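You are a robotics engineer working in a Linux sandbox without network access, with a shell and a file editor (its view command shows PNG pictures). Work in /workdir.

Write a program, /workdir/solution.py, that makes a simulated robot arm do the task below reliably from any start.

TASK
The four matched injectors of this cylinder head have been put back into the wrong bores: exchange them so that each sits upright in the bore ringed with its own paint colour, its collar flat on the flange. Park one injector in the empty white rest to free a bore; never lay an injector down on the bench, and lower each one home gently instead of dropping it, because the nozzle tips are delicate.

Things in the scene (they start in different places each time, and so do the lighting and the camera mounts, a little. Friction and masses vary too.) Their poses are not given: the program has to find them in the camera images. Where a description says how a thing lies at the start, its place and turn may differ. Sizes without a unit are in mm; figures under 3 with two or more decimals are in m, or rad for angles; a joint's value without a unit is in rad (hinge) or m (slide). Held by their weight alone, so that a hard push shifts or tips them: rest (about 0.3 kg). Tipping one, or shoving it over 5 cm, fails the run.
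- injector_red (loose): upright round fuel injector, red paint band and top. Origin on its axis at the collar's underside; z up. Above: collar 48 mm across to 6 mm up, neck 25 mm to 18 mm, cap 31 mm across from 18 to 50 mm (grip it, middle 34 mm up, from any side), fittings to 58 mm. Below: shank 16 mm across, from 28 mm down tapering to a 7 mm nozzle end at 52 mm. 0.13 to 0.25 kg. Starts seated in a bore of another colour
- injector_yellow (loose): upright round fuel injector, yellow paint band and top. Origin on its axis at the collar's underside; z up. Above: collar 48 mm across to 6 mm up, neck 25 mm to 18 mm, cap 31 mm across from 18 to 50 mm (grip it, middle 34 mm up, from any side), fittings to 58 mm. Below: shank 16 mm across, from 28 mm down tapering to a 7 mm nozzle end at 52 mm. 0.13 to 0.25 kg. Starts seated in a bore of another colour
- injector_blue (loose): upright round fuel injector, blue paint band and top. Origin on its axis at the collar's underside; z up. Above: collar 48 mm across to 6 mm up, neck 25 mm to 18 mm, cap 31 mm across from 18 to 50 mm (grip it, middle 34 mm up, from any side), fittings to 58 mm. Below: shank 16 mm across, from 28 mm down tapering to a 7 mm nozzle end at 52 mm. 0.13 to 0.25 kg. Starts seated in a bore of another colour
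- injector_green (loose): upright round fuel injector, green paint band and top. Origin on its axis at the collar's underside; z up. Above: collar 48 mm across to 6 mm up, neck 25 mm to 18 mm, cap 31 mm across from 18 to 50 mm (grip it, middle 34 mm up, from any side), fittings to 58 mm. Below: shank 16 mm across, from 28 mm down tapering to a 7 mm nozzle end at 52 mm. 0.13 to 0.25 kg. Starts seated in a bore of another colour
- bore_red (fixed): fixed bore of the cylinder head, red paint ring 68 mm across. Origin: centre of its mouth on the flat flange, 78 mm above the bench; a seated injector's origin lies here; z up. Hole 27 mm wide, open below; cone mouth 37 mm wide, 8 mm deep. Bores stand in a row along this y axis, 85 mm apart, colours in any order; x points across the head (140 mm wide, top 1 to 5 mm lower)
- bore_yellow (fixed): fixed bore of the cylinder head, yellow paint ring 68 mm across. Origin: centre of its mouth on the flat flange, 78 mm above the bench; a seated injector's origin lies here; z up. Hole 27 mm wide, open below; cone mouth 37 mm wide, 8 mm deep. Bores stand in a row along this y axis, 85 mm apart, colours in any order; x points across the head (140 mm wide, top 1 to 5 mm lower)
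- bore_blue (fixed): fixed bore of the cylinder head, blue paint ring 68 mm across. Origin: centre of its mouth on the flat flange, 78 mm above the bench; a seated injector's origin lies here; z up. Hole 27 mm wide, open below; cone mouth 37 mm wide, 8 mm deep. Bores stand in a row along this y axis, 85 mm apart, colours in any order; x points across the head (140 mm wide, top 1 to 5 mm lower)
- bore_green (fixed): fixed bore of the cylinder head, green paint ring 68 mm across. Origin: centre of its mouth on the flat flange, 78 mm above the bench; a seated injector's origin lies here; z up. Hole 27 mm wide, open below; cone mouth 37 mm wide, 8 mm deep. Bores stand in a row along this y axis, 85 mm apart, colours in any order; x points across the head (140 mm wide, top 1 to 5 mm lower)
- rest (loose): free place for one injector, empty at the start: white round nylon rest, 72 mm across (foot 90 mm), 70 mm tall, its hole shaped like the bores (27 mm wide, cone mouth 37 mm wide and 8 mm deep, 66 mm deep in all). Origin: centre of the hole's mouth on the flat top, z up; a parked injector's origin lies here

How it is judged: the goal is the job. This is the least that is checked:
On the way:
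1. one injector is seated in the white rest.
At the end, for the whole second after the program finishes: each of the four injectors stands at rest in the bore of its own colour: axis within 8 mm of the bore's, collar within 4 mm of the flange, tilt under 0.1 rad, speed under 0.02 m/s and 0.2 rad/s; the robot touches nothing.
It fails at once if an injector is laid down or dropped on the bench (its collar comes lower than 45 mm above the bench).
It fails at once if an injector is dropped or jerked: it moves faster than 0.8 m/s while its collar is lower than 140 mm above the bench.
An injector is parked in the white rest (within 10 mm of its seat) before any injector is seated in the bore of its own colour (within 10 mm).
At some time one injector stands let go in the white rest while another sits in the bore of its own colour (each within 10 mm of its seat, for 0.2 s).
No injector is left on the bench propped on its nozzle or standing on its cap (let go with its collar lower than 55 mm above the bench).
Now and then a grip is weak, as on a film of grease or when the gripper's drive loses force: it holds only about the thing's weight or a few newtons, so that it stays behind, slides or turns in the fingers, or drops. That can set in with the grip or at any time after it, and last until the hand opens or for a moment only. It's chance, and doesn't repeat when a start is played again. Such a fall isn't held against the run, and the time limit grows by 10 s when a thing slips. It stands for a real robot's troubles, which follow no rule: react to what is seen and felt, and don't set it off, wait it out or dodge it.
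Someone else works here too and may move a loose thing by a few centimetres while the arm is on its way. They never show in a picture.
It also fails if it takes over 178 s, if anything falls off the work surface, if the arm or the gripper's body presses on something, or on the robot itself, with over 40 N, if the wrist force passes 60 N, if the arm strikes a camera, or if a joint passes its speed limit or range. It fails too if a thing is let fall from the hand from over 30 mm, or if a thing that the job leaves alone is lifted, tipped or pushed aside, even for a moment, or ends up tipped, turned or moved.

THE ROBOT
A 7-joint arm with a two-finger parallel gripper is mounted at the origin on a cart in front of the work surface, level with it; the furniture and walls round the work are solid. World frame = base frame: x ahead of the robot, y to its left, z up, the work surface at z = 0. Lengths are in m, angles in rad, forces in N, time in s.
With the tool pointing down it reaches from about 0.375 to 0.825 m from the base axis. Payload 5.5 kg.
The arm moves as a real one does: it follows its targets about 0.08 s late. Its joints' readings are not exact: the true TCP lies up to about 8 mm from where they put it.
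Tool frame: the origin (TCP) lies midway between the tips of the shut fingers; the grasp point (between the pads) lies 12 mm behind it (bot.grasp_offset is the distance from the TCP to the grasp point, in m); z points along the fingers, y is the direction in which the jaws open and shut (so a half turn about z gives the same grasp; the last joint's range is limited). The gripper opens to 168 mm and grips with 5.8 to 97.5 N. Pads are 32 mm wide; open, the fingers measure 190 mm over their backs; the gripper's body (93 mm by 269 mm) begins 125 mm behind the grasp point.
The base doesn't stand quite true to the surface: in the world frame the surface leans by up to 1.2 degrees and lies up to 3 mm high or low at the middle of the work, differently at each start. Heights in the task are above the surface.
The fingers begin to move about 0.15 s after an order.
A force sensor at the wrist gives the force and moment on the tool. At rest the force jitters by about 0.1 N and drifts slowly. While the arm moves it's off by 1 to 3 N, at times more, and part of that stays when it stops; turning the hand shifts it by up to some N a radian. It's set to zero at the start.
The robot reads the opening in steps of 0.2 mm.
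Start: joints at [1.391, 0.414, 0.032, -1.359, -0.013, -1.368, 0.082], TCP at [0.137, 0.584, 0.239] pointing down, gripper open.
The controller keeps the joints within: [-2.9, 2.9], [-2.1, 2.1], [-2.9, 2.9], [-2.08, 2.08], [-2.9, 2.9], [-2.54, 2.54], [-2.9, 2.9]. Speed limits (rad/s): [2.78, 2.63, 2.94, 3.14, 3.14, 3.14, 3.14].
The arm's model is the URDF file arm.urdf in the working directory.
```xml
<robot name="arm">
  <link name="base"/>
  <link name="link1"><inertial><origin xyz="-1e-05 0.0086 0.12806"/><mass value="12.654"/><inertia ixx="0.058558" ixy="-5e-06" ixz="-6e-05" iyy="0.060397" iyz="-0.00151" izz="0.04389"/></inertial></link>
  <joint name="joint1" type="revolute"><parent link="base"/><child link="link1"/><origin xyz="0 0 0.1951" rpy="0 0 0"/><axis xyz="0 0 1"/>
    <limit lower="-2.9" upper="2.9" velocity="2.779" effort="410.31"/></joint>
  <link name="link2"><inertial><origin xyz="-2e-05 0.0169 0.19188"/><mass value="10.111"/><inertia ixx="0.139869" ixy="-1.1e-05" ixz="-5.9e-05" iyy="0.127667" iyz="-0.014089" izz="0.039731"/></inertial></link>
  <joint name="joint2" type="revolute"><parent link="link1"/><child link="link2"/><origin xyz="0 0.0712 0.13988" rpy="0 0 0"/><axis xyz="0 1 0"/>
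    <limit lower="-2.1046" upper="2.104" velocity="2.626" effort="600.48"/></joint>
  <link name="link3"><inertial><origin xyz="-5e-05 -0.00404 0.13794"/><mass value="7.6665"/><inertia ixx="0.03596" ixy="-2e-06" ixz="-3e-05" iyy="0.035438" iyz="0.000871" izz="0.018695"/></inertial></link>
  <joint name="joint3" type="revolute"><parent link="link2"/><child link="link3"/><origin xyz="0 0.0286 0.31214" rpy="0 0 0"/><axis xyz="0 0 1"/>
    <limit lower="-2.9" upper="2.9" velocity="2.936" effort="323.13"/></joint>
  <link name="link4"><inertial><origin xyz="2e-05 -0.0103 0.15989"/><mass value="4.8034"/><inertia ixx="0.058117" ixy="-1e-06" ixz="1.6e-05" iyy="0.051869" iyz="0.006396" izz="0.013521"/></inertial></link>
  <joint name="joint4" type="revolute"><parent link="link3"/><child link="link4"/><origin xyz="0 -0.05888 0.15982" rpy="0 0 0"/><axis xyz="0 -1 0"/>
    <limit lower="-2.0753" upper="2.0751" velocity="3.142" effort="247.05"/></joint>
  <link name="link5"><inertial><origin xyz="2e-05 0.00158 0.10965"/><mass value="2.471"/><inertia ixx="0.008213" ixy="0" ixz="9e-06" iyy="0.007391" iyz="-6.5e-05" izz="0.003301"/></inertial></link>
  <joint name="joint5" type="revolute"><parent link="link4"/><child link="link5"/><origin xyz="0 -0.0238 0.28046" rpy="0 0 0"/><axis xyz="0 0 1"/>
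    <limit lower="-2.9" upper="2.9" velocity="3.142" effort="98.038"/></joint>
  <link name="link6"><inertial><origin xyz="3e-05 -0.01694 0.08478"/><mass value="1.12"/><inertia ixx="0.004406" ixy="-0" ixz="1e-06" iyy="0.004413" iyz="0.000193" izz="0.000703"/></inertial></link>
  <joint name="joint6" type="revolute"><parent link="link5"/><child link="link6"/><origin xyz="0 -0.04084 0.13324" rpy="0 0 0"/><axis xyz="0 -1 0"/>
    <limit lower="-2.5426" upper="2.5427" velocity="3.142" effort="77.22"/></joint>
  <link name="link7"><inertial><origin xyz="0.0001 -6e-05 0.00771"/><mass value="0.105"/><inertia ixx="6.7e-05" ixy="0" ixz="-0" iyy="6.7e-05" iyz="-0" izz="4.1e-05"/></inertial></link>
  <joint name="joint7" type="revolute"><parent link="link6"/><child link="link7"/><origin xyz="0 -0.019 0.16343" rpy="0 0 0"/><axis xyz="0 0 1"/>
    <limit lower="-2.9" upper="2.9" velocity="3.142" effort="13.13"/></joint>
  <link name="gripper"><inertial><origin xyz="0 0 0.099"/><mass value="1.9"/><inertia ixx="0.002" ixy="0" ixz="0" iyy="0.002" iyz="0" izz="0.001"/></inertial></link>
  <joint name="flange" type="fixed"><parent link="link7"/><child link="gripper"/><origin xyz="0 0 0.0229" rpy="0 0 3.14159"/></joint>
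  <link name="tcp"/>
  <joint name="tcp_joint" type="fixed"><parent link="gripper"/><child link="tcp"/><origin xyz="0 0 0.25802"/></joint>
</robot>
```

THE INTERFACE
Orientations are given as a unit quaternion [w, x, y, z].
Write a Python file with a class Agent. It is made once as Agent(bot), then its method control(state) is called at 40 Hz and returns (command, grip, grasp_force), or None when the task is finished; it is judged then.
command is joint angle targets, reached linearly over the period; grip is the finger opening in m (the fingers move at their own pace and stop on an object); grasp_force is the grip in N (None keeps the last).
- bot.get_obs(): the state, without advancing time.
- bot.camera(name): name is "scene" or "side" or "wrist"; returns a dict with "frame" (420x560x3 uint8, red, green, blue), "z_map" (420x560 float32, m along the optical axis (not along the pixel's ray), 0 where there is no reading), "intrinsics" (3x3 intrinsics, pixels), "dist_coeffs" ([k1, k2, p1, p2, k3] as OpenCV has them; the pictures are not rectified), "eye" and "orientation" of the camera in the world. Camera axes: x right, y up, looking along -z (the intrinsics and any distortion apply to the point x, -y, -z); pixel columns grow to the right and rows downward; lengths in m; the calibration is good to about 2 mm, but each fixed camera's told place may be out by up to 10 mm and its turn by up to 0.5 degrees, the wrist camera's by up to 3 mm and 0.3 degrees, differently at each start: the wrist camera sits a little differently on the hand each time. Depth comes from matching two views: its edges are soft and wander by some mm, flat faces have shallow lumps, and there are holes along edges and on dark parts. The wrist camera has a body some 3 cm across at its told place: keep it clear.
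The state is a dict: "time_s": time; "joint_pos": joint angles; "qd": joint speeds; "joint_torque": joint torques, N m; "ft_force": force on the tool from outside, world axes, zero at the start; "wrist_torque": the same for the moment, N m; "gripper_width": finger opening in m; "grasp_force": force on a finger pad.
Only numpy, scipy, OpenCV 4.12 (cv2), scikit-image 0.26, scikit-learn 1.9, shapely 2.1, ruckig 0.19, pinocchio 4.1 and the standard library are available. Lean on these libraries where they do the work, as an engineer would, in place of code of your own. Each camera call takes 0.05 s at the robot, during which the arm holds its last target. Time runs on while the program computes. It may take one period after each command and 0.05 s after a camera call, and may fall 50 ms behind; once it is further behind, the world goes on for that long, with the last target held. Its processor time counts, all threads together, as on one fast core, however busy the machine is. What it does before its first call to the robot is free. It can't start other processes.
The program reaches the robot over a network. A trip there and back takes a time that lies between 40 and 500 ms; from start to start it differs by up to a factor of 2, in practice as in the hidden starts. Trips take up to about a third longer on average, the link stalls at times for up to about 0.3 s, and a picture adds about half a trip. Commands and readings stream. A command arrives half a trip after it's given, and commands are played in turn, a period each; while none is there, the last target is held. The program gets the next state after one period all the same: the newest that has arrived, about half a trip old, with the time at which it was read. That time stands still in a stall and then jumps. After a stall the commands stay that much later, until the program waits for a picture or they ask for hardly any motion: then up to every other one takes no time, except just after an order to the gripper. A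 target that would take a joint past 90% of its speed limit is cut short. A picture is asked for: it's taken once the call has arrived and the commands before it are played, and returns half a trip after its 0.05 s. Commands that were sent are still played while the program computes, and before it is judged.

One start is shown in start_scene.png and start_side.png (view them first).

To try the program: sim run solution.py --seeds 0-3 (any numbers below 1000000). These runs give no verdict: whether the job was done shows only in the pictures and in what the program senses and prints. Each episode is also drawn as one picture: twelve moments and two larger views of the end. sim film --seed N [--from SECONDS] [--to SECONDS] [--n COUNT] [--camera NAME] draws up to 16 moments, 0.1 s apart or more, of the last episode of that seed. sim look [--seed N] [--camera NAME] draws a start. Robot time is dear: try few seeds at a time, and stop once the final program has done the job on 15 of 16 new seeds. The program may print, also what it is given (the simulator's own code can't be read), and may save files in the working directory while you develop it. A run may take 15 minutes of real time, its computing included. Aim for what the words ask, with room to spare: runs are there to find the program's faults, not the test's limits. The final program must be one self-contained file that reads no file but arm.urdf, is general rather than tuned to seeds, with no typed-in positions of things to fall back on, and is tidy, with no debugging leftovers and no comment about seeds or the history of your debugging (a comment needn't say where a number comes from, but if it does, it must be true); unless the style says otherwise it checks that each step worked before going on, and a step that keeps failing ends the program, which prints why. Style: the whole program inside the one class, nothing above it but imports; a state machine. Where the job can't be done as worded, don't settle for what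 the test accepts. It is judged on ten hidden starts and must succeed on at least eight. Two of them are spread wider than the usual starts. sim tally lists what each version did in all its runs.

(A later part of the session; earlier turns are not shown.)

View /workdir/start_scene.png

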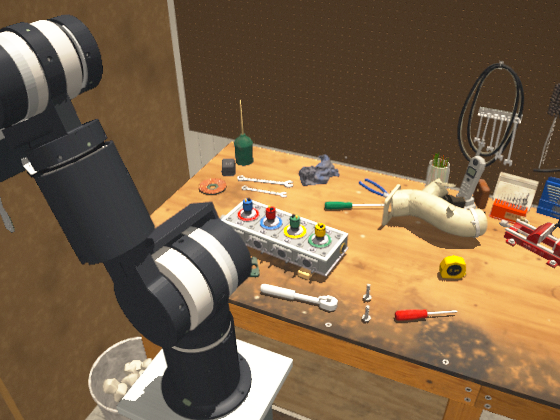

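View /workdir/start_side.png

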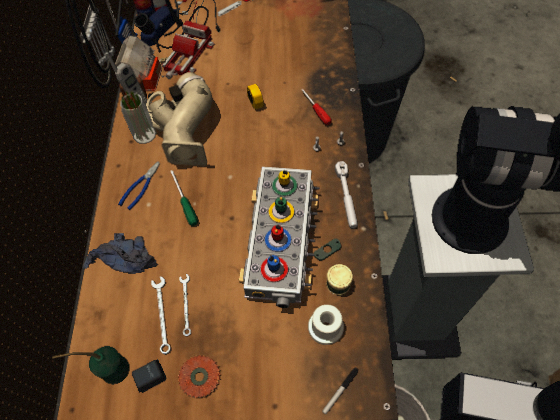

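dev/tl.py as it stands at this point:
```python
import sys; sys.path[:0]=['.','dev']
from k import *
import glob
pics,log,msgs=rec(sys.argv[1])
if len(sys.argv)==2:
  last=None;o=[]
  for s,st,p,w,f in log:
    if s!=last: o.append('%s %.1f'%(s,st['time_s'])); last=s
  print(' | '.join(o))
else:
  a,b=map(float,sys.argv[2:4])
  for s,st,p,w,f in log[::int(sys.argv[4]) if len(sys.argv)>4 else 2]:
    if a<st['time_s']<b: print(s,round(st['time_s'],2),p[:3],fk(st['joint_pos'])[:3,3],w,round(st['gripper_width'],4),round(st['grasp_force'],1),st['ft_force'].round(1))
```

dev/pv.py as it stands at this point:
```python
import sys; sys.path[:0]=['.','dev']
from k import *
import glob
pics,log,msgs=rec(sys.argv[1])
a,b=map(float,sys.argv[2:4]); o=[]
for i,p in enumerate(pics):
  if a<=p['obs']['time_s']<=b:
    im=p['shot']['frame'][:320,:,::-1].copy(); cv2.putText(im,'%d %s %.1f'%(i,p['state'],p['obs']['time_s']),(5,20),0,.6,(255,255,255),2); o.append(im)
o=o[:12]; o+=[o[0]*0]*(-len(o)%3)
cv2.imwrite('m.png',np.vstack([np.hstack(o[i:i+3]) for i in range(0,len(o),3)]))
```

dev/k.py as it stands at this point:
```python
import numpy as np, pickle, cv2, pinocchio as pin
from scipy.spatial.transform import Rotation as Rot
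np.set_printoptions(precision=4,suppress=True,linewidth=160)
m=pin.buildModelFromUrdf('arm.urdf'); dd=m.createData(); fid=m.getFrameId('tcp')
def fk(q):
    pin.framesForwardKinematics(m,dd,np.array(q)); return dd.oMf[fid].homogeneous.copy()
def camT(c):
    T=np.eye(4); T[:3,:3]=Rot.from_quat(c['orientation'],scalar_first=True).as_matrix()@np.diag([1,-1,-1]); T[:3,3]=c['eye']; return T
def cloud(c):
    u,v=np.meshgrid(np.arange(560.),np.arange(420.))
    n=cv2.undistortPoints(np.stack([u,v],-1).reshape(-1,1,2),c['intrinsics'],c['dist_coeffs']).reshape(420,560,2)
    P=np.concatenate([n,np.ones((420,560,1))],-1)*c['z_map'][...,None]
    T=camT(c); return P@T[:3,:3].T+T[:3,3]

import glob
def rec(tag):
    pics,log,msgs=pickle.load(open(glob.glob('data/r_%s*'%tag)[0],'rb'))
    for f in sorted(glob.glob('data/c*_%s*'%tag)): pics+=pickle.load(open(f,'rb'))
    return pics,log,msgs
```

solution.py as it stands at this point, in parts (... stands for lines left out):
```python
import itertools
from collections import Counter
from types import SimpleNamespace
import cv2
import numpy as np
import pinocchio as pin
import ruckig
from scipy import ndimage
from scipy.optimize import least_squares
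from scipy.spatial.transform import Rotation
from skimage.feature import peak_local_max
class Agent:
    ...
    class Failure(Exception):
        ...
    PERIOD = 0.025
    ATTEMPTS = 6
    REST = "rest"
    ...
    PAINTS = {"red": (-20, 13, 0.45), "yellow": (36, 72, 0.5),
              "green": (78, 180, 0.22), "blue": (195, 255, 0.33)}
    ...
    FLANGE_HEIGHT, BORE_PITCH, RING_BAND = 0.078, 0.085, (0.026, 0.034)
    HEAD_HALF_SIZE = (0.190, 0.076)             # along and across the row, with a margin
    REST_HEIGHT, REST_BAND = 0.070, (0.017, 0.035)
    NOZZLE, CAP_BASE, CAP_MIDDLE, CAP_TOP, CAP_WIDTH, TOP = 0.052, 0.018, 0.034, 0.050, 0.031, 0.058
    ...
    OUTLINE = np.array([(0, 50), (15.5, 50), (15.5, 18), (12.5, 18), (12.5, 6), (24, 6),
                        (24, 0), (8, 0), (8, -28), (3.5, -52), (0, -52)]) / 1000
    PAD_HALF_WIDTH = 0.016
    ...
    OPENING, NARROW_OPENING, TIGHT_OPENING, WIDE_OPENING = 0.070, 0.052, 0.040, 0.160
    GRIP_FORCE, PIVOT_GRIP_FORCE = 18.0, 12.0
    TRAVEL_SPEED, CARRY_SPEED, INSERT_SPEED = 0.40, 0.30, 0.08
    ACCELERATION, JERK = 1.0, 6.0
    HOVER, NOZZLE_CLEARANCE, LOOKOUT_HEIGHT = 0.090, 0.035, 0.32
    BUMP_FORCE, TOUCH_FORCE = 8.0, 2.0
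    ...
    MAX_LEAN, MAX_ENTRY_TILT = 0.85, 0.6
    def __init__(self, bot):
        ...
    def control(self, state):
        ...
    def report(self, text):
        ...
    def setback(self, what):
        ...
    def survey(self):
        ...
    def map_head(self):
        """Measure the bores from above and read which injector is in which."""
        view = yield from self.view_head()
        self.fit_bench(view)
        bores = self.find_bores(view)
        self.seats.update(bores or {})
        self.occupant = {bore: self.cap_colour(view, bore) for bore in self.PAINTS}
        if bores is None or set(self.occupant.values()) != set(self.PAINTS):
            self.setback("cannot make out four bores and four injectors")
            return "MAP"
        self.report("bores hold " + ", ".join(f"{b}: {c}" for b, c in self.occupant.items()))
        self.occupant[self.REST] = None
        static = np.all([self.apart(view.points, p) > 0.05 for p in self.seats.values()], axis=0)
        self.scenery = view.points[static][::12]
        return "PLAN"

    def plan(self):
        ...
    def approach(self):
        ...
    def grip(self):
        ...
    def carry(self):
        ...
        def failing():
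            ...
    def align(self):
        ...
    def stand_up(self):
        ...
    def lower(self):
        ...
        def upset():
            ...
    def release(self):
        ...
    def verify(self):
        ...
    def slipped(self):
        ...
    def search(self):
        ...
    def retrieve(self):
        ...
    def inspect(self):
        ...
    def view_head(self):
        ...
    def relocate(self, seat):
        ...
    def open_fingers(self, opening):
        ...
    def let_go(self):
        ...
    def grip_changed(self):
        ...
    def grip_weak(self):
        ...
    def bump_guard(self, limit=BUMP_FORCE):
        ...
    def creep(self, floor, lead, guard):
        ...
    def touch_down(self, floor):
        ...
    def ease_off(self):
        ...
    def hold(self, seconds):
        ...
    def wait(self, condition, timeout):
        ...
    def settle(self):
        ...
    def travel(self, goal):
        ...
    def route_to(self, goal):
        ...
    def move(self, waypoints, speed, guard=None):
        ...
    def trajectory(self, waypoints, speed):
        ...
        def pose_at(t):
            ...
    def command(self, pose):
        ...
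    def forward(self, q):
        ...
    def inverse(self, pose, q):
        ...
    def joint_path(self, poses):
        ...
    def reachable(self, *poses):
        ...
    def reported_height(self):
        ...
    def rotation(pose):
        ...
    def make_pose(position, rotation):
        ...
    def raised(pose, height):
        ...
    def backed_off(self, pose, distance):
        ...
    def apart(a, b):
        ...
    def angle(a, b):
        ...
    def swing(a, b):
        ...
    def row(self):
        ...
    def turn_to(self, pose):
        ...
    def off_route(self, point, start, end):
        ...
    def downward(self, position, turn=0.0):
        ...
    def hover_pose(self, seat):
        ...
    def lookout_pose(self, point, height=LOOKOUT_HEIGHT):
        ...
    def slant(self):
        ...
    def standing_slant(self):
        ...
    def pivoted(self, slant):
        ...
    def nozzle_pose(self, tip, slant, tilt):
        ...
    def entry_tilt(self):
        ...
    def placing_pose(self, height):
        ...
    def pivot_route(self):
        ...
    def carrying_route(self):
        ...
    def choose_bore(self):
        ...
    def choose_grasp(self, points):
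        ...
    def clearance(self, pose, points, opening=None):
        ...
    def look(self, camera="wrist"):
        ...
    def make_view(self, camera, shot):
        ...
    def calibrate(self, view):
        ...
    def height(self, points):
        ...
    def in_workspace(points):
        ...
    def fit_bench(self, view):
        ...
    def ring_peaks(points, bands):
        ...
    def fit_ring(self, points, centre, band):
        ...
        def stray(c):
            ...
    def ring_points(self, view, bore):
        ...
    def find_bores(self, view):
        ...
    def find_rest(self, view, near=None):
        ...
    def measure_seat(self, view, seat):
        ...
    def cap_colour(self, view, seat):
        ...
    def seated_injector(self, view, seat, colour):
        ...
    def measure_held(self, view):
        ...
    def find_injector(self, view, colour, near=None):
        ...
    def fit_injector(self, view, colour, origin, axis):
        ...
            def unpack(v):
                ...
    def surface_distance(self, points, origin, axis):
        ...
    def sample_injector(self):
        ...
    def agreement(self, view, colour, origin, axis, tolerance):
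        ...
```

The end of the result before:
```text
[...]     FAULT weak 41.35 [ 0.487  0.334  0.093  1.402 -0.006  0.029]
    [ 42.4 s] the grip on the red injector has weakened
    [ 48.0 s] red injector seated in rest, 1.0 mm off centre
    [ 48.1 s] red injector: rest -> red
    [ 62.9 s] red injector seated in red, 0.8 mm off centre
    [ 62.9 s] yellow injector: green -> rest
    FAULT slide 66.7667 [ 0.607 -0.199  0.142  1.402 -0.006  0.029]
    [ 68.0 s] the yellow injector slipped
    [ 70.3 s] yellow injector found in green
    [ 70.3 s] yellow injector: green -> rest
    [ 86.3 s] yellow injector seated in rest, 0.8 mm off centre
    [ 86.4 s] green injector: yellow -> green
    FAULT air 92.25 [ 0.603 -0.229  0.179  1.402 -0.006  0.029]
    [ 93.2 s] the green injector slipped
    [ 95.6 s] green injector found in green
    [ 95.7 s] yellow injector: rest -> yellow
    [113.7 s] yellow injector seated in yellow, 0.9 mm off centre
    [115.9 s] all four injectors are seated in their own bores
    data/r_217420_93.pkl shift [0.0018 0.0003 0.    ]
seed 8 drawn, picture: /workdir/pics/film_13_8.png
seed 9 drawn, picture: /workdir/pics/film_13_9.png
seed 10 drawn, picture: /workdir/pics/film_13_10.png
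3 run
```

```bash
cd /workdir; python3 dev/tl.py 217434 | cut -c1-1100; python3 dev/pv.py 217434 24 48; cp m.png m1.png;python3 dev/pv.py 217434 61 95; cp m.png m2.png; python3 - <<'E'
import sys; sys.path[:0]=['dev']
from k import *
for t in '217420 217434 217356 216942 216949 216941 216970'.split():
  pics,log,msgs=rec(t)
  first=[p for p in pics if p['state']=='LOWER'][0]
  print(t,'rest',first['seats']['rest'],first['seats']['rest']-pics[2]['seats']['rest'],'bores',np.mean([pics[3]['seats'][c]-pics[2]['seats'][c] for c in('red','blue','green','yellow')],0))
E
```

View /workdir/m1.png

View /workdir/m2.png

```text
SURVEY 0.0 | MAP 0.7 | PLAN 4.3 | APPROACH 4.7 | GRIP 8.1 | CARRY 8.9 | ALIGN 11.0 | CARRY 11.2 | ALIGN 12.4 | LOWER 12.7 | RELEASE 14.6 | VERIFY 16.3 | PLAN 17.3 | APPROACH 17.7 | GRIP 21.6 | CARRY 22.3 | SLIPPED 24.5 | SEARCH 24.7 | RETRIEVE 30.8 | GRIP 37.8 | CARRY 38.5 | ALIGN 41.6 | STAND_UP 41.8 | ALIGN 45.6 | LOWER 45.8 | RELEASE 52.2 | VERIFY 53.8 | PLAN 55.7 | APPROACH 56.1 | GRIP 59.2 | CARRY 59.9 | SLIPPED 61.9 | SEARCH 62.1 | RETRIEVE 65.8 | GRIP 75.2 | CARRY 75.9 | ALIGN 80.8 | STAND_UP 81.1 | ALIGN 84.8 | LOWER 85.0 | RELEASE 90.9 | VERIFY 92.4 | PLAN 94.5 | APPROACH 94.9 | GRIP 97.9 | CARRY 98.6 | LOWER 99.8 | RELEASE 103.1 | VERIFY 104.7 | PLAN 105.3 | APPROACH 105.7 | GRIP 107.7 | CARRY 108.5 | ALIGN 109.8 | LOWER 110.0 | RELEASE 117.1 | VERIFY 118.7 | PLAN 119.3 | APPROACH 119.7 | GRIP 123.5 | CARRY 124.3 | SLIPPED 125.9 | SEARCH 126.1 | PLAN 127.8 | APPROACH 128.2 | GRIP 131.4 | CARRY 132.2 | ALIGN 134.8 | LOWER 135.0 | RELEASE 141.9 | VERIFY 143.5 | PLAN 144.1 | INSPECT 144.5 | DONE 146.2
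217420 rest [0.4859 0.3328 0.0667] [-0.003  -0.0202 -0.0079] bores [-0.0063 -0.0133 -0.0071]
217434 rest [0.5622 0.3192 0.0631] [-0.0245 -0.0235  0.0141] bores [-0.0077 -0.0047  0.0158]
217356 rest [0.4273 0.314  0.0664] [ 0.0089  0.021  -0.0006] bores [-0.0006  0.018  -0.0049]
216942 rest [0.4903 0.3803 0.0639] [-0.0019 -0.0054 -0.0081] bores [-0.0059 -0.0013 -0.0074]
216949 rest [0.6172 0.282  0.0652] [-0.0032 -0.0038 -0.0039] bores [-0.0074  0.0021 -0.0035]
216941 rest [0.5107 0.3862 0.0699] [-0.011  -0.0151 -0.0069] bores [-0.0091 -0.0068 -0.0084]
216970 rest [0.5843 0.227  0.0696] [-0.008  -0.0075 -0.0049] bores [-0.0082 -0.0038 -0.0051]
```

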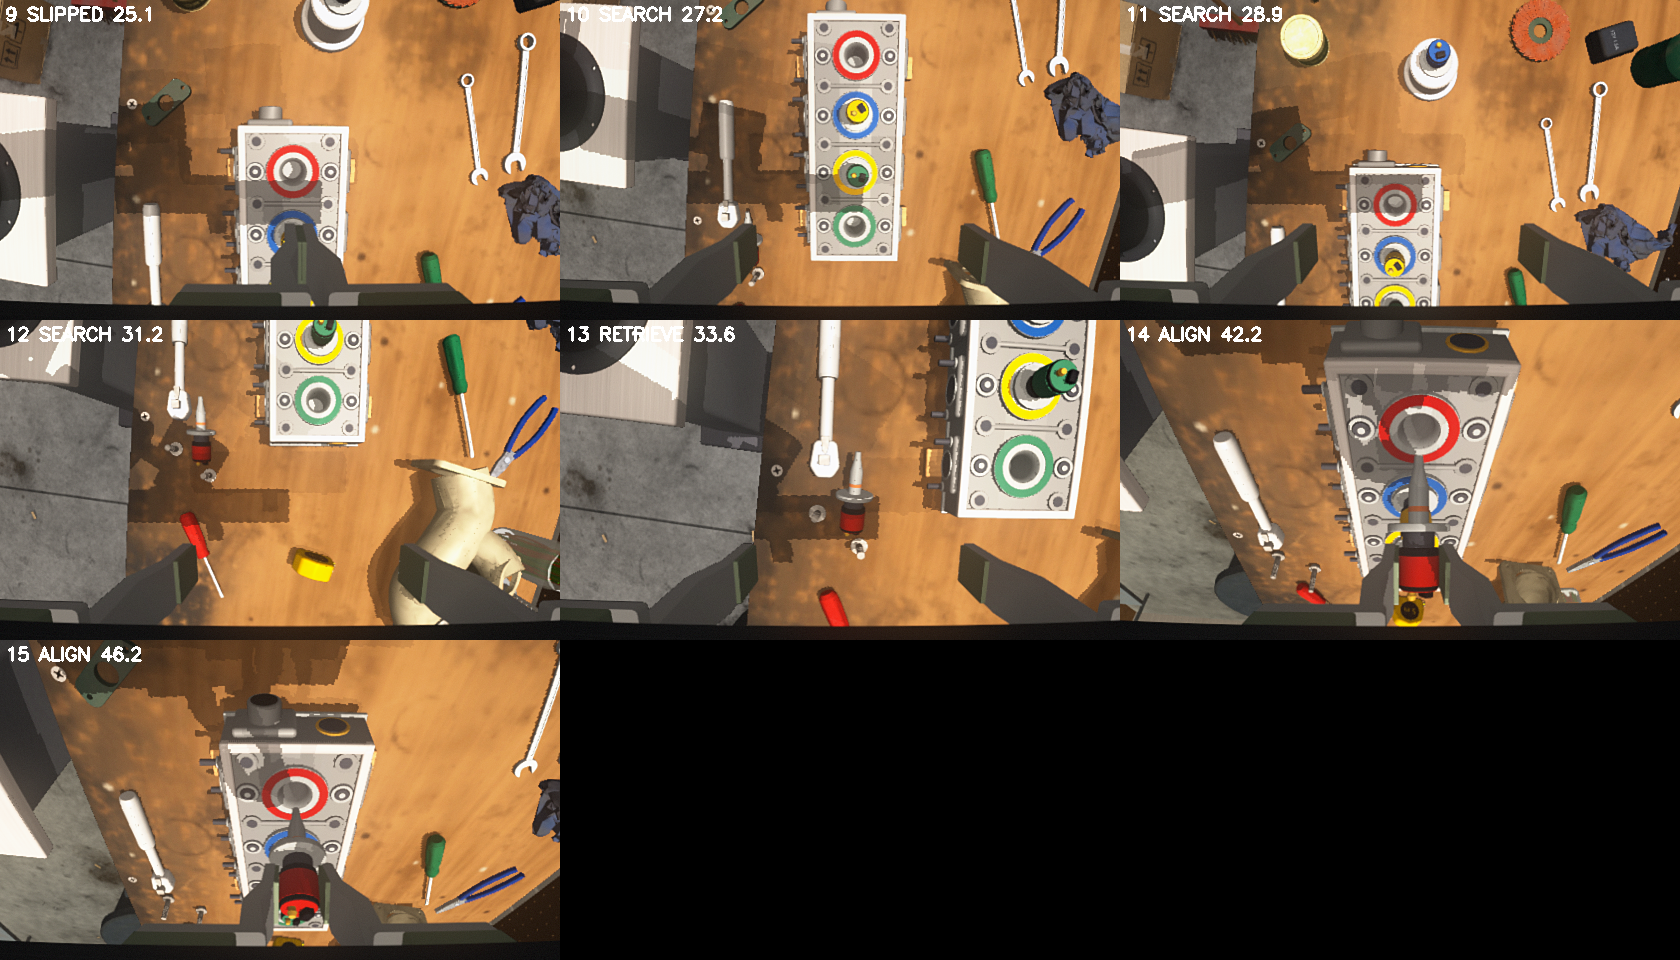

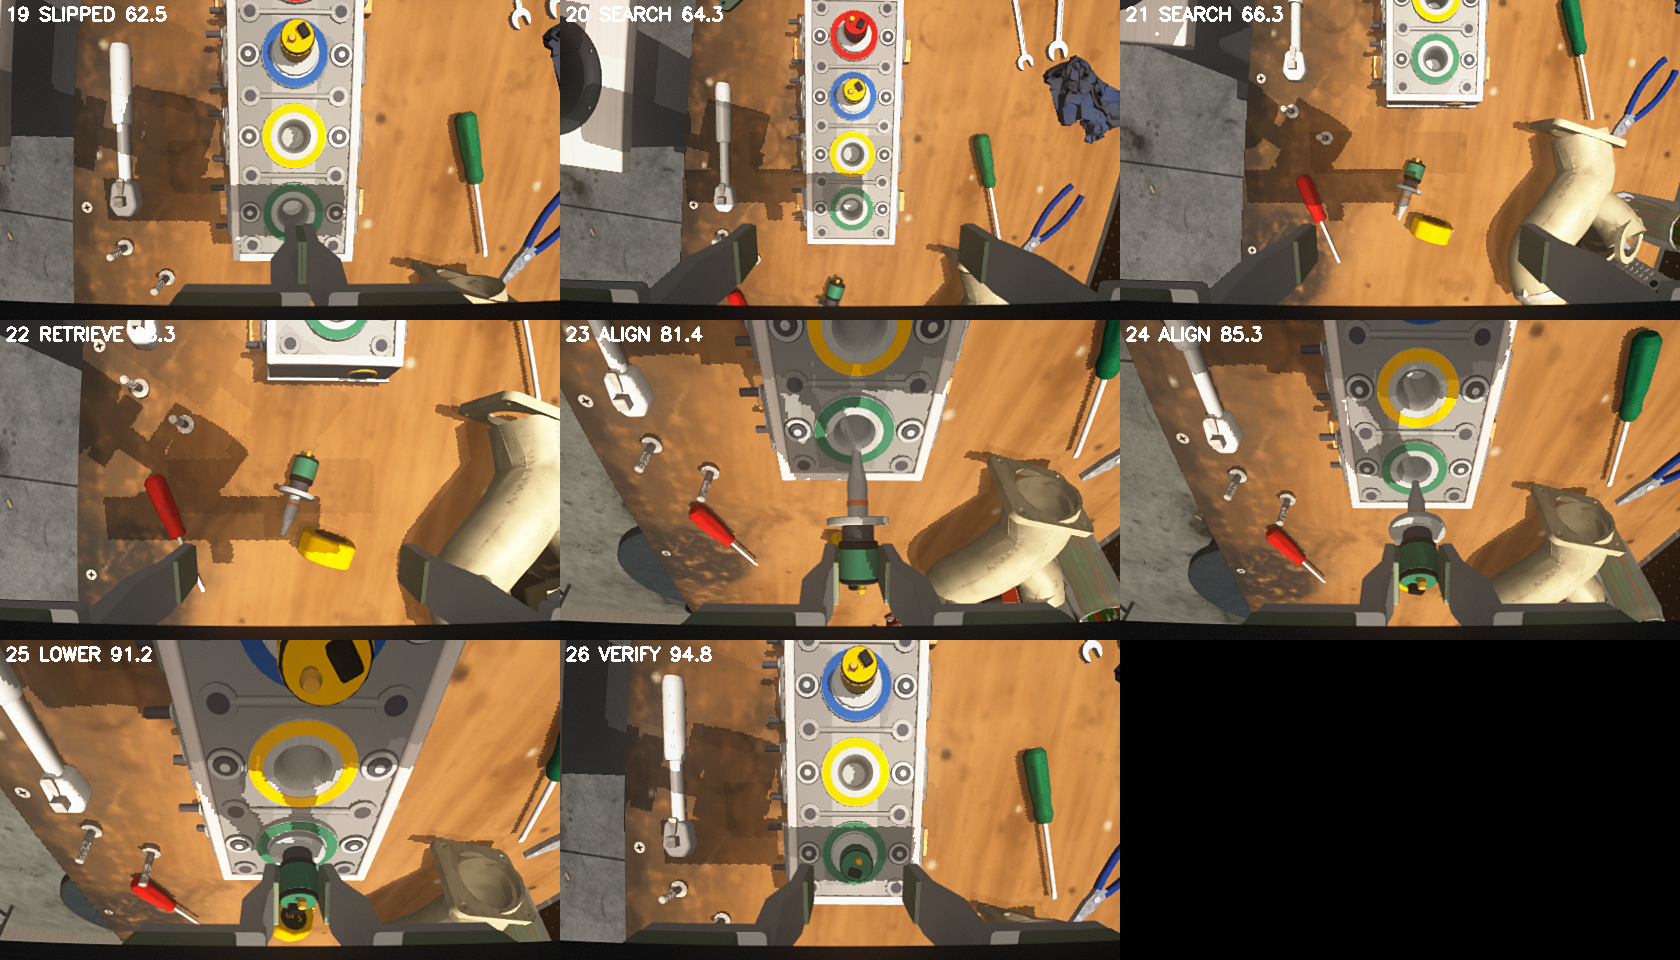

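```bash
cd /workdir; python3 - <<'E'
s=open('solution.py').read()
def rep(a,b):
    global s
    assert s.count(a)==1,a
    s=s.replace(a,b)
rep('''        bores = self.find_bores(view)
        self.seats.update(bores or {})
''','''        bores, told = self.find_bores(view), self.row()[0]
        self.seats.update(bores or {})
        self.seats[self.REST] = self.seats[self.REST] + self.row()[0] - told     # the fixed camera's error
''')
open('solution.py','w').write(s)
E
wc -l solution.py; awk 'length>120{print FILENAME": "FNR": "length}' solution.py; sed -n 1,470p solution.py
```

```text
1012 solution.py
import itertools
from collections import Counter
from types import SimpleNamespace

import cv2
import numpy as np
import pinocchio as pin
import ruckig
from scipy import ndimage
from scipy.optimize import least_squares
from scipy.spatial.transform import Rotation
from skimage.feature import peak_local_max


class Agent:
    """Sorts four injectors into the bores of their colours, by way of the white rest.

    A state machine. Each state is a method that yields once per control period
    and returns the name of the next state:

        SURVEY -> MAP -> PLAN -> APPROACH -> GRIP -> CARRY -> ALIGN -> LOWER -> RELEASE
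                          ^ |                                                      |
                          | +-> INSPECT -> DONE                                    |
                          +------------------------- VERIFY <----------------------+

    A grip that gives way leads to SLIPPED, and from there back to CARRY if the injector
    is still in the hand, or else to SEARCH. One that has fallen over is picked up in
    RETRIEVE and turned upright in STAND_UP, between ALIGN and LOWER.

    A seat is a bore (named by its colour) or the rest. A tool pose is
    [x, y, z, yaw, pitch, roll], with zero pitch and roll pointing straight down.
    An injector's pose is its origin and its axis.
    """

    class Failure(Exception):
        """Ends the program; the message says why."""

    PERIOD = 0.025
    ATTEMPTS = 6
    REST = "rest"
    # Lowest hue, highest hue (degrees) and least saturation of each paint.
    PAINTS = {"red": (-20, 13, 0.45), "yellow": (36, 72, 0.5),
              "green": (78, 180, 0.22), "blue": (195, 255, 0.33)}

    # Sizes of the parts, m.
    FLANGE_HEIGHT, BORE_PITCH, RING_BAND = 0.078, 0.085, (0.026, 0.034)
    HEAD_HALF_SIZE = (0.190, 0.076)             # along and across the row, with a margin
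    REST_HEIGHT, REST_BAND = 0.070, (0.017, 0.035)
    NOZZLE, CAP_BASE, CAP_MIDDLE, CAP_TOP, CAP_WIDTH, TOP = 0.052, 0.018, 0.034, 0.050, 0.031, 0.058
    # The injector's outline as (radius, height), from the top down.
    OUTLINE = np.array([(0, 50), (15.5, 50), (15.5, 18), (12.5, 18), (12.5, 6), (24, 6),
                        (24, 0), (8, 0), (8, -28), (3.5, -52), (0, -52)]) / 1000
    PAD_HALF_WIDTH = 0.016

    # Handling. The grip is light, so that a blocked injector slides in the fingers;
    # it is lighter still when the injector has to pivot in them.
    OPENING, NARROW_OPENING, TIGHT_OPENING, WIDE_OPENING = 0.070, 0.052, 0.040, 0.160
    GRIP_FORCE, PIVOT_GRIP_FORCE = 18.0, 12.0
    TRAVEL_SPEED, CARRY_SPEED, INSERT_SPEED = 0.40, 0.30, 0.08
    ACCELERATION, JERK = 1.0, 6.0
    HOVER, NOZZLE_CLEARANCE, LOOKOUT_HEIGHT = 0.090, 0.035, 0.32
    BUMP_FORCE, TOUCH_FORCE = 8.0, 2.0
    # How far the hand may lean while seating, and an injector while entering a bore, rad.
    MAX_LEAN, MAX_ENTRY_TILT = 0.85, 0.6

    def __init__(self, bot):
        self.bot = bot
        self.model = pin.buildModelFromUrdf("arm.urdf")
        self.data = self.model.createData()
        self.tcp = self.model.getFrameId("tcp")
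        self.samples = self.sample_injector()
        self.rays = {}

        self.obs = None
        self.q = self.pose = None                   # as last commanded
        self.opening, self.force = self.WIDE_OPENING, self.GRIP_FORCE

        self.camera_in_tool = None                  # wrist camera's mount, as told
        self.camera_shift = np.zeros(3)             # its correction, tool axes
        self.bench = np.zeros(3)                    # z = bench . (x, y, 1)
        self.up = np.array([0.0, 0.0, 1.0])
        self.row_yaw = None
        self.scenery = None                         # points of the things that stay put
        self.seats = {}                             # seat -> centre of its mouth
        self.occupant = {}                          # seat -> injector colour or None

        self.colour = self.source = self.target = None
        self.found = None                           # pose of the injector to be gripped
        self.held = None                            # its pose in the tool frame
        self.held_width = None
        self.heading = 0.0                          # turn of the hand from the row while placing
        self.last_seen = None
        self.setbacks = Counter()

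        self.states = {
            "SURVEY": self.survey, "MAP": self.map_head, "PLAN": self.plan,
            "APPROACH": self.approach, "GRIP": self.grip, "CARRY": self.carry,
            "ALIGN": self.align, "LOWER": self.lower, "RELEASE": self.release,
            "VERIFY": self.verify, "SLIPPED": self.slipped, "SEARCH": self.search,
            "RETRIEVE": self.retrieve, "STAND_UP": self.stand_up, "INSPECT": self.inspect,
        }
        self.state = "SURVEY"
        self.activity = self.survey()

    def control(self, state):
        self.obs = state
        if self.q is None:
            self.q = np.array(state["joint_pos"])
            tool = self.forward(self.q)
            self.pose = self.make_pose(tool.translation, tool.rotation)
        while self.state not in ("DONE", "FAILED"):
            try:
                next(self.activity)
                return self.q.copy(), self.opening, self.force
            except StopIteration as finished:
                self.state = finished.value
                if self.state in self.states:
                    self.activity = self.states[self.state]()
            except self.Failure as why:
                self.report(f"giving up in {self.state}: {why}")
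                self.state = "FAILED"
        return None

    def report(self, text):
        print(f"[{self.obs['time_s']:5.1f} s] {text}")

    def setback(self, what):
        """Count a failed step; one that keeps failing ends the program."""
        self.setbacks[what] += 1
        if self.setbacks[what] >= self.ATTEMPTS:
            raise self.Failure(f"{what} ({self.ATTEMPTS} times)")
        self.report(what)

    # ------------------------------------------------------------------ states

    def survey(self):
        """Calibrate the wrist camera and find the head and the rest from afar."""
        view = yield from self.look()
        self.calibrate(view)
        for camera in itertools.cycle(("side", "scene")):
            view = yield from self.look(camera)
            self.fit_bench(view)
            self.seats.update(self.find_bores(view) or {})
            rest = self.find_rest(view)
            if rest is not None:
                self.seats.setdefault(self.REST, rest)
            if len(self.seats) == len(self.PAINTS) + 1:
                return "MAP"
            self.setback("the head and the rest are not both in sight")

    def map_head(self):
        """Measure the bores from above and read which injector is in which."""
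        view = yield from self.view_head()
        self.fit_bench(view)
        bores, told = self.find_bores(view), self.row()[0]
        self.seats.update(bores or {})
        self.seats[self.REST] = self.seats[self.REST] + self.row()[0] - told     # the fixed camera's error
        self.occupant = {bore: self.cap_colour(view, bore) for bore in self.PAINTS}
        if bores is None or set(self.occupant.values()) != set(self.PAINTS):
            self.setback("cannot make out four bores and four injectors")
            return "MAP"
        self.report("bores hold " + ", ".join(f"{b}: {c}" for b, c in self.occupant.items()))
        self.occupant[self.REST] = None
        static = np.all([self.apart(view.points, p) > 0.05 for p in self.seats.values()], axis=0)
        self.scenery = view.points[static][::12]
        return "PLAN"

    def plan(self):
        """Fill a free bore with its own injector; if none is free, park one."""
        yield
        seat_of = {colour: seat for seat, colour in self.occupant.items() if colour}
        wrong = [colour for colour in self.PAINTS if seat_of[colour] != colour]
        if not wrong:
            return "INSPECT"
        ready = [colour for colour in wrong if self.occupant[colour] is None]
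        if ready:
            self.colour = self.target = ready[0]
        else:
            self.colour = min(wrong, key=lambda c: self.apart(self.seats[seat_of[c]], self.seats[self.REST]))
            self.target = self.REST
        self.source = seat_of[self.colour]
        self.report(f"{self.colour} injector: {self.source} -> {self.target}")
        return "APPROACH"

    def approach(self):
        """Hover over the injector, measure it and lower the open fingers round its cap."""
        self.opening = self.OPENING
        yield from self.travel(self.hover_pose(self.source))
        view = yield from self.look()
        before = self.seats[self.source]
        if not self.measure_seat(view, self.source):
            yield from self.relocate(self.source)
            return "APPROACH"
        if self.apart(before, self.seats[self.source]) > 0.015:
            self.setback(f"the {self.source} seat has moved")
            return "APPROACH"
        self.found = self.seated_injector(view, self.source, self.colour)
        if self.found is None:
            self.setback(f"the {self.colour} injector is not in its seat")
            self.last_seen = self.seats[self.source]
            self.occupant[self.source] = None
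            return "SEARCH"
        self.found.axis = self.up
        grasp = self.downward(self.found.origin + self.up * (self.CAP_MIDDLE - self.bot.grasp_offset))
        above = self.raised(grasp, self.pose[2] - grasp[2])
        if (yield from self.move([above, grasp], self.INSERT_SPEED, self.bump_guard())):
            self.setback("the fingers met something on the way to the cap")
            yield from self.move([above], self.INSERT_SPEED)
            return "APPROACH"
        self.force = self.GRIP_FORCE
        return "GRIP"

    def grip(self):
        """Close on the cap; go on only if the width and the force are right."""
        yield from self.hold(0.05)
        self.opening = 0.0
        yield from self.wait(lambda: self.obs["grasp_force"] > 1.0
                             or self.obs["gripper_width"] < 0.5 * self.CAP_WIDTH, 2.0)
        yield from self.hold(0.1)
        self.held_width = self.obs["gripper_width"]
        if abs(self.held_width - self.CAP_WIDTH) > 0.003 or self.grip_weak():
            self.setback("no sound grip on the cap")
            yield from self.let_go()
            return "APPROACH" if self.source else "SEARCH"
        rotation, between_pads = self.rotation(self.pose), np.array([1, 0, 1])
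        cap = (self.found.origin + self.CAP_MIDDLE * self.found.axis - self.pose[:3]) @ rotation * between_pads
        axis = self.found.axis @ rotation * between_pads
        axis /= np.linalg.norm(axis)
        self.held = SimpleNamespace(origin=cap - self.CAP_MIDDLE * axis, axis=axis)
        if self.source:
            self.occupant[self.source], self.heading = None, 0.0
        else:
            self.choose_bore()
        return "CARRY"

    def carry(self):
        """Lift clear of whatever lies on the way and stop just above the target. A grip that
        weakens while the injector is still over its old seat puts it back there."""
        def failing():
            over_source = self.source is not None and self.apart(self.pose, self.seats[self.source]) < 0.008
            return self.grip_changed() or (over_source and self.grip_weak())
        if not (yield from self.move(self.carrying_route(), self.CARRY_SPEED, failing)):
            return "ALIGN"
        yield from self.settle()
        if self.grip_changed():
            return "SLIPPED"
        self.setback(f"the grip on the {self.colour} injector has weakened")
        self.target = self.source
        return "LOWER" if self.pose[2] < self.placing_pose(self.NOZZLE)[2] else "ALIGN"

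    def align(self):
        """Measure the seat and the injector in one picture and bring them into line."""
        view = yield from self.look()
        if self.grip_changed() or not self.measure_held(view):
            return "SLIPPED"
        if not self.measure_seat(view, self.target):
            yield from self.relocate(self.target)
            return "CARRY"
        goal = self.placing_pose(self.NOZZLE + self.NOZZLE_CLEARANCE)
        if self.apart(goal, self.pose) > 0.012 or self.turn_to(goal) > 0.1:
            self.setback(f"the {self.colour} injector is not over its seat")
            return "CARRY"
        return "STAND_UP" if self.slant() > self.MAX_LEAN else "LOWER"

    def stand_up(self):
        """Dip the tilted nozzle into the bore and swing the cap over it: the bore's wall
        turns the injector in the fingers. ALIGN then measures how far it has turned."""
        self.setback(f"the {self.colour} injector has to be stood up")
        route = self.pivot_route()
        bumped = self.bump_guard(2 * self.BUMP_FORCE)
        yield from self.move([self.raised(route[0], 0.03), *route], 0.5 * self.INSERT_SPEED,
                             lambda: bumped() or self.grip_changed())
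        yield from self.move([self.raised(self.pose, 0.05)], self.INSERT_SPEED)
        self.held = self.pivoted(self.standing_slant())
        return "ALIGN"

    def lower(self):
        """Insert the shank, creep down until the collar is felt to land, and check by eye.
        The fingertips pass the height of a seated injector's top slowly: should the injector
        fall in ahead of them, they would shut and come down on it."""
        bumped = self.bump_guard()

        def upset():
            return bumped() or self.grip_changed()
        seated = self.placing_pose(0.0)
        fingertips = seated[2] - self.seats[self.target][2]
        slow_from, slow_to = (max(h - fingertips, 0.004) for h in (self.TOP + 0.004, self.CAP_TOP - 0.004))
        entry = [self.placing_pose(height) for height in (self.NOZZLE + 0.015, slow_from)]
        entry = [pose for pose in entry if pose[2] < self.pose[2]] or [self.pose]
        stopped = ((yield from self.move(entry, self.INSERT_SPEED, upset))
                   or (yield from self.creep(seated[2] + slow_to, 0.003, upset))
                   or (yield from self.move([self.placing_pose(0.004)], self.INSERT_SPEED, upset)))
        if not stopped:
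            yield from self.touch_down(seated[2] - 0.007)
        yield from self.ease_off()
        view = yield from self.look()
        if (self.measure_seat(view, self.target)
                and self.seated_injector(view, self.target, self.colour) is not None):
            return "RELEASE"
        if self.grip_changed():
            return "SLIPPED"
        self.setback(f"the {self.colour} injector did not go home")
        return "CARRY"

    def release(self):
        yield from self.let_go()
        return "VERIFY"

    def verify(self):
        """See that the injector stands in the seat by itself."""
        self.opening = self.OPENING
        yield from self.travel(self.hover_pose(self.target))
        view = yield from self.look()
        self.measure_seat(view, self.target)
        injector = self.seated_injector(view, self.target, self.colour)
        if injector is None:
            self.setback(f"the {self.colour} injector is not seated after release")
            self.last_seen = self.seats[self.target]
            return "SEARCH"
        self.occupant[self.target] = self.colour
        if self.source not in (None, self.target):
            self.setbacks.clear()
        offset = 1000 * self.apart(injector.origin, self.seats[self.target])
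        self.report(f"{self.colour} injector seated in {self.target}, {offset:.1f} mm off centre")
        return "PLAN"

    def slipped(self):
        """Carry on if the injector is still between the fingers; else go and look for it."""
        self.setback(f"the {self.colour} injector slipped")
        view = yield from self.look()
        if self.obs["gripper_width"] < 0.003:
            return "SEARCH"
        if not self.measure_held(view):
            return "SLIPPED"
        self.held_width = self.obs["gripper_width"]
        return "CARRY"

    def search(self):
        """Look for the injector from above, first where it was last known to be."""
        self.opening = self.WIDE_OPENING
        ahead = np.copysign(0.22, self.seats[self.target][1] - self.last_seen[1])
        for shift in ((0, 0), (0, ahead), (0, -ahead), (0.15, 0), (-0.15, 0), (0, 2 * ahead), (0, -2 * ahead)):
            yield from self.travel(self.lookout_pose(self.last_seen + [*shift, 0]))
            view = yield from self.look()
            self.measure_seat(view, self.REST)
            for seat, colour in self.occupant.items():
                if colour is None and self.seated_injector(view, seat, self.colour) is not None:
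                    self.report(f"{self.colour} injector found in {seat}")
                    self.occupant[seat] = self.colour
                    return "PLAN"
            self.found = self.find_injector(view, self.colour)
            if self.found is not None:
                self.found.surroundings = view.points[::3]
                self.last_seen = self.found.origin
                return "RETRIEVE"
        raise self.Failure(f"the {self.colour} injector is nowhere to be seen")

    def retrieve(self):
        """Measure a fallen injector from close by and put the open fingers round its cap."""
        surroundings = self.found.surroundings
        yield from self.travel(self.lookout_pose(self.found.origin, self.found.origin[2] + 0.16))
        view = yield from self.look()
        closer = self.find_injector(view, self.colour)
        if closer is None or np.linalg.norm(closer.origin - self.found.origin) > 0.01:
            self.setback(f"the {self.colour} injector is not lying still")
            return "SEARCH"
        self.found, self.source = closer, None
        grasp, self.opening = self.choose_grasp(np.vstack([surroundings, view.points[::3]]))
        tilt = np.degrees(self.angle(self.found.axis, self.up))
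        self.report(f"picking up the {self.colour} injector, tilted {tilt:.0f} degrees")
        self.force = self.PIVOT_GRIP_FORCE
        standoff = self.backed_off(grasp, 0.06)
        yield from self.travel(standoff)
        yield from self.settle()
        if (yield from self.move([grasp], 0.5 * self.INSERT_SPEED, self.bump_guard())):
            self.setback("the fingers met something on the way to the cap")
            yield from self.move([standoff], self.INSERT_SPEED)
            return "SEARCH"
        return "GRIP"

    def inspect(self):
        """Withdraw and check all four bores once more."""
        view = yield from self.view_head()
        self.seats.update(self.find_bores(view) or {})
        for colour in self.PAINTS:
            if self.seated_injector(view, colour, colour) is None:
                self.setback(f"the {colour} injector does not look seated")
                self.colour = self.target = colour
                self.occupant[colour] = None
                self.last_seen = self.seats[colour]
                return "SEARCH"
        self.report("all four injectors are seated in their own bores")
        return "DONE"

    # ----------------------------------------------- actions shared by states

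    def view_head(self):
        centre, row = self.row()
        if row @ self.rotation(self.pose)[:, 0] < 0:
            row = -row
        self.row_yaw = np.arctan2(row[1], row[0])
        self.opening = self.WIDE_OPENING
        yield from self.travel(self.lookout_pose(centre))
        return (yield from self.look())

    def relocate(self, seat):
        """Look for a seat from higher up after missing it from close by."""
        self.setback(f"cannot see the {seat} seat")
        yield from self.travel(self.raised(self.pose, max(0.0, self.LOOKOUT_HEIGHT - self.pose[2])))
        view = yield from self.look()
        if not self.measure_seat(view, seat) and seat == self.REST:
            rest = self.find_rest((yield from self.look("side")))
            if rest is not None:
                self.seats[seat] = rest

    def open_fingers(self, opening):
        self.opening = opening
        if not (yield from self.wait(lambda: self.obs["gripper_width"] > opening - 0.008, 4.0)):
            raise self.Failure("the fingers do not open")

    def let_go(self):
        yield from self.open_fingers(self.NARROW_OPENING)
        yield from self.move([self.backed_off(self.pose, 0.065)], self.CARRY_SPEED)

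    def grip_changed(self):
        """True once the cap has left the pads; until then, keeps track of where it is."""
        changed = abs(self.obs["gripper_width"] - self.held_width) > 0.003
        if not changed:
            self.last_seen = self.forward(self.obs["joint_pos"]).translation
        return changed

    def grip_weak(self):
        return self.obs["grasp_force"] < 0.5 * self.force

    def bump_guard(self, limit=BUMP_FORCE):
        baseline = np.array(self.obs["ft_force"])
        return lambda: np.linalg.norm(self.obs["ft_force"] - baseline) > limit

    def creep(self, floor, lead, guard):
        """Go down to a height, all but stopping whenever the target is `lead` below the reported
        position. That bounds a contact's force whatever the link's delay. True if the guard stopped it."""
        while self.pose[2] > floor:
            if guard():
                return True
            waiting = self.reported_height() - self.pose[2] > lead
            self.command(self.raised(self.pose, -self.PERIOD * (0.001 if waiting else 6.0 * lead)))
            yield
        return False

    def touch_down(self, floor):
        yield from self.settle()
        readings = []
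        for _ in range(4):
            readings.append(self.obs["ft_force"][2])
            yield
        limit = np.mean(readings) + self.TOUCH_FORCE
        yield from self.creep(floor, 0.001, lambda: self.obs["ft_force"][2] > limit)

    def ease_off(self):
        """Take back the part of a descent that the arm was kept from making."""
        excess = self.reported_height() - self.pose[2]
        if excess > 0:
            yield from self.move([self.raised(self.pose, excess)], self.INSERT_SPEED)

    # ------------------------------------------------------------------ motion

    def hold(self, seconds):
        for _ in range(round(seconds / self.PERIOD)):
            yield
```

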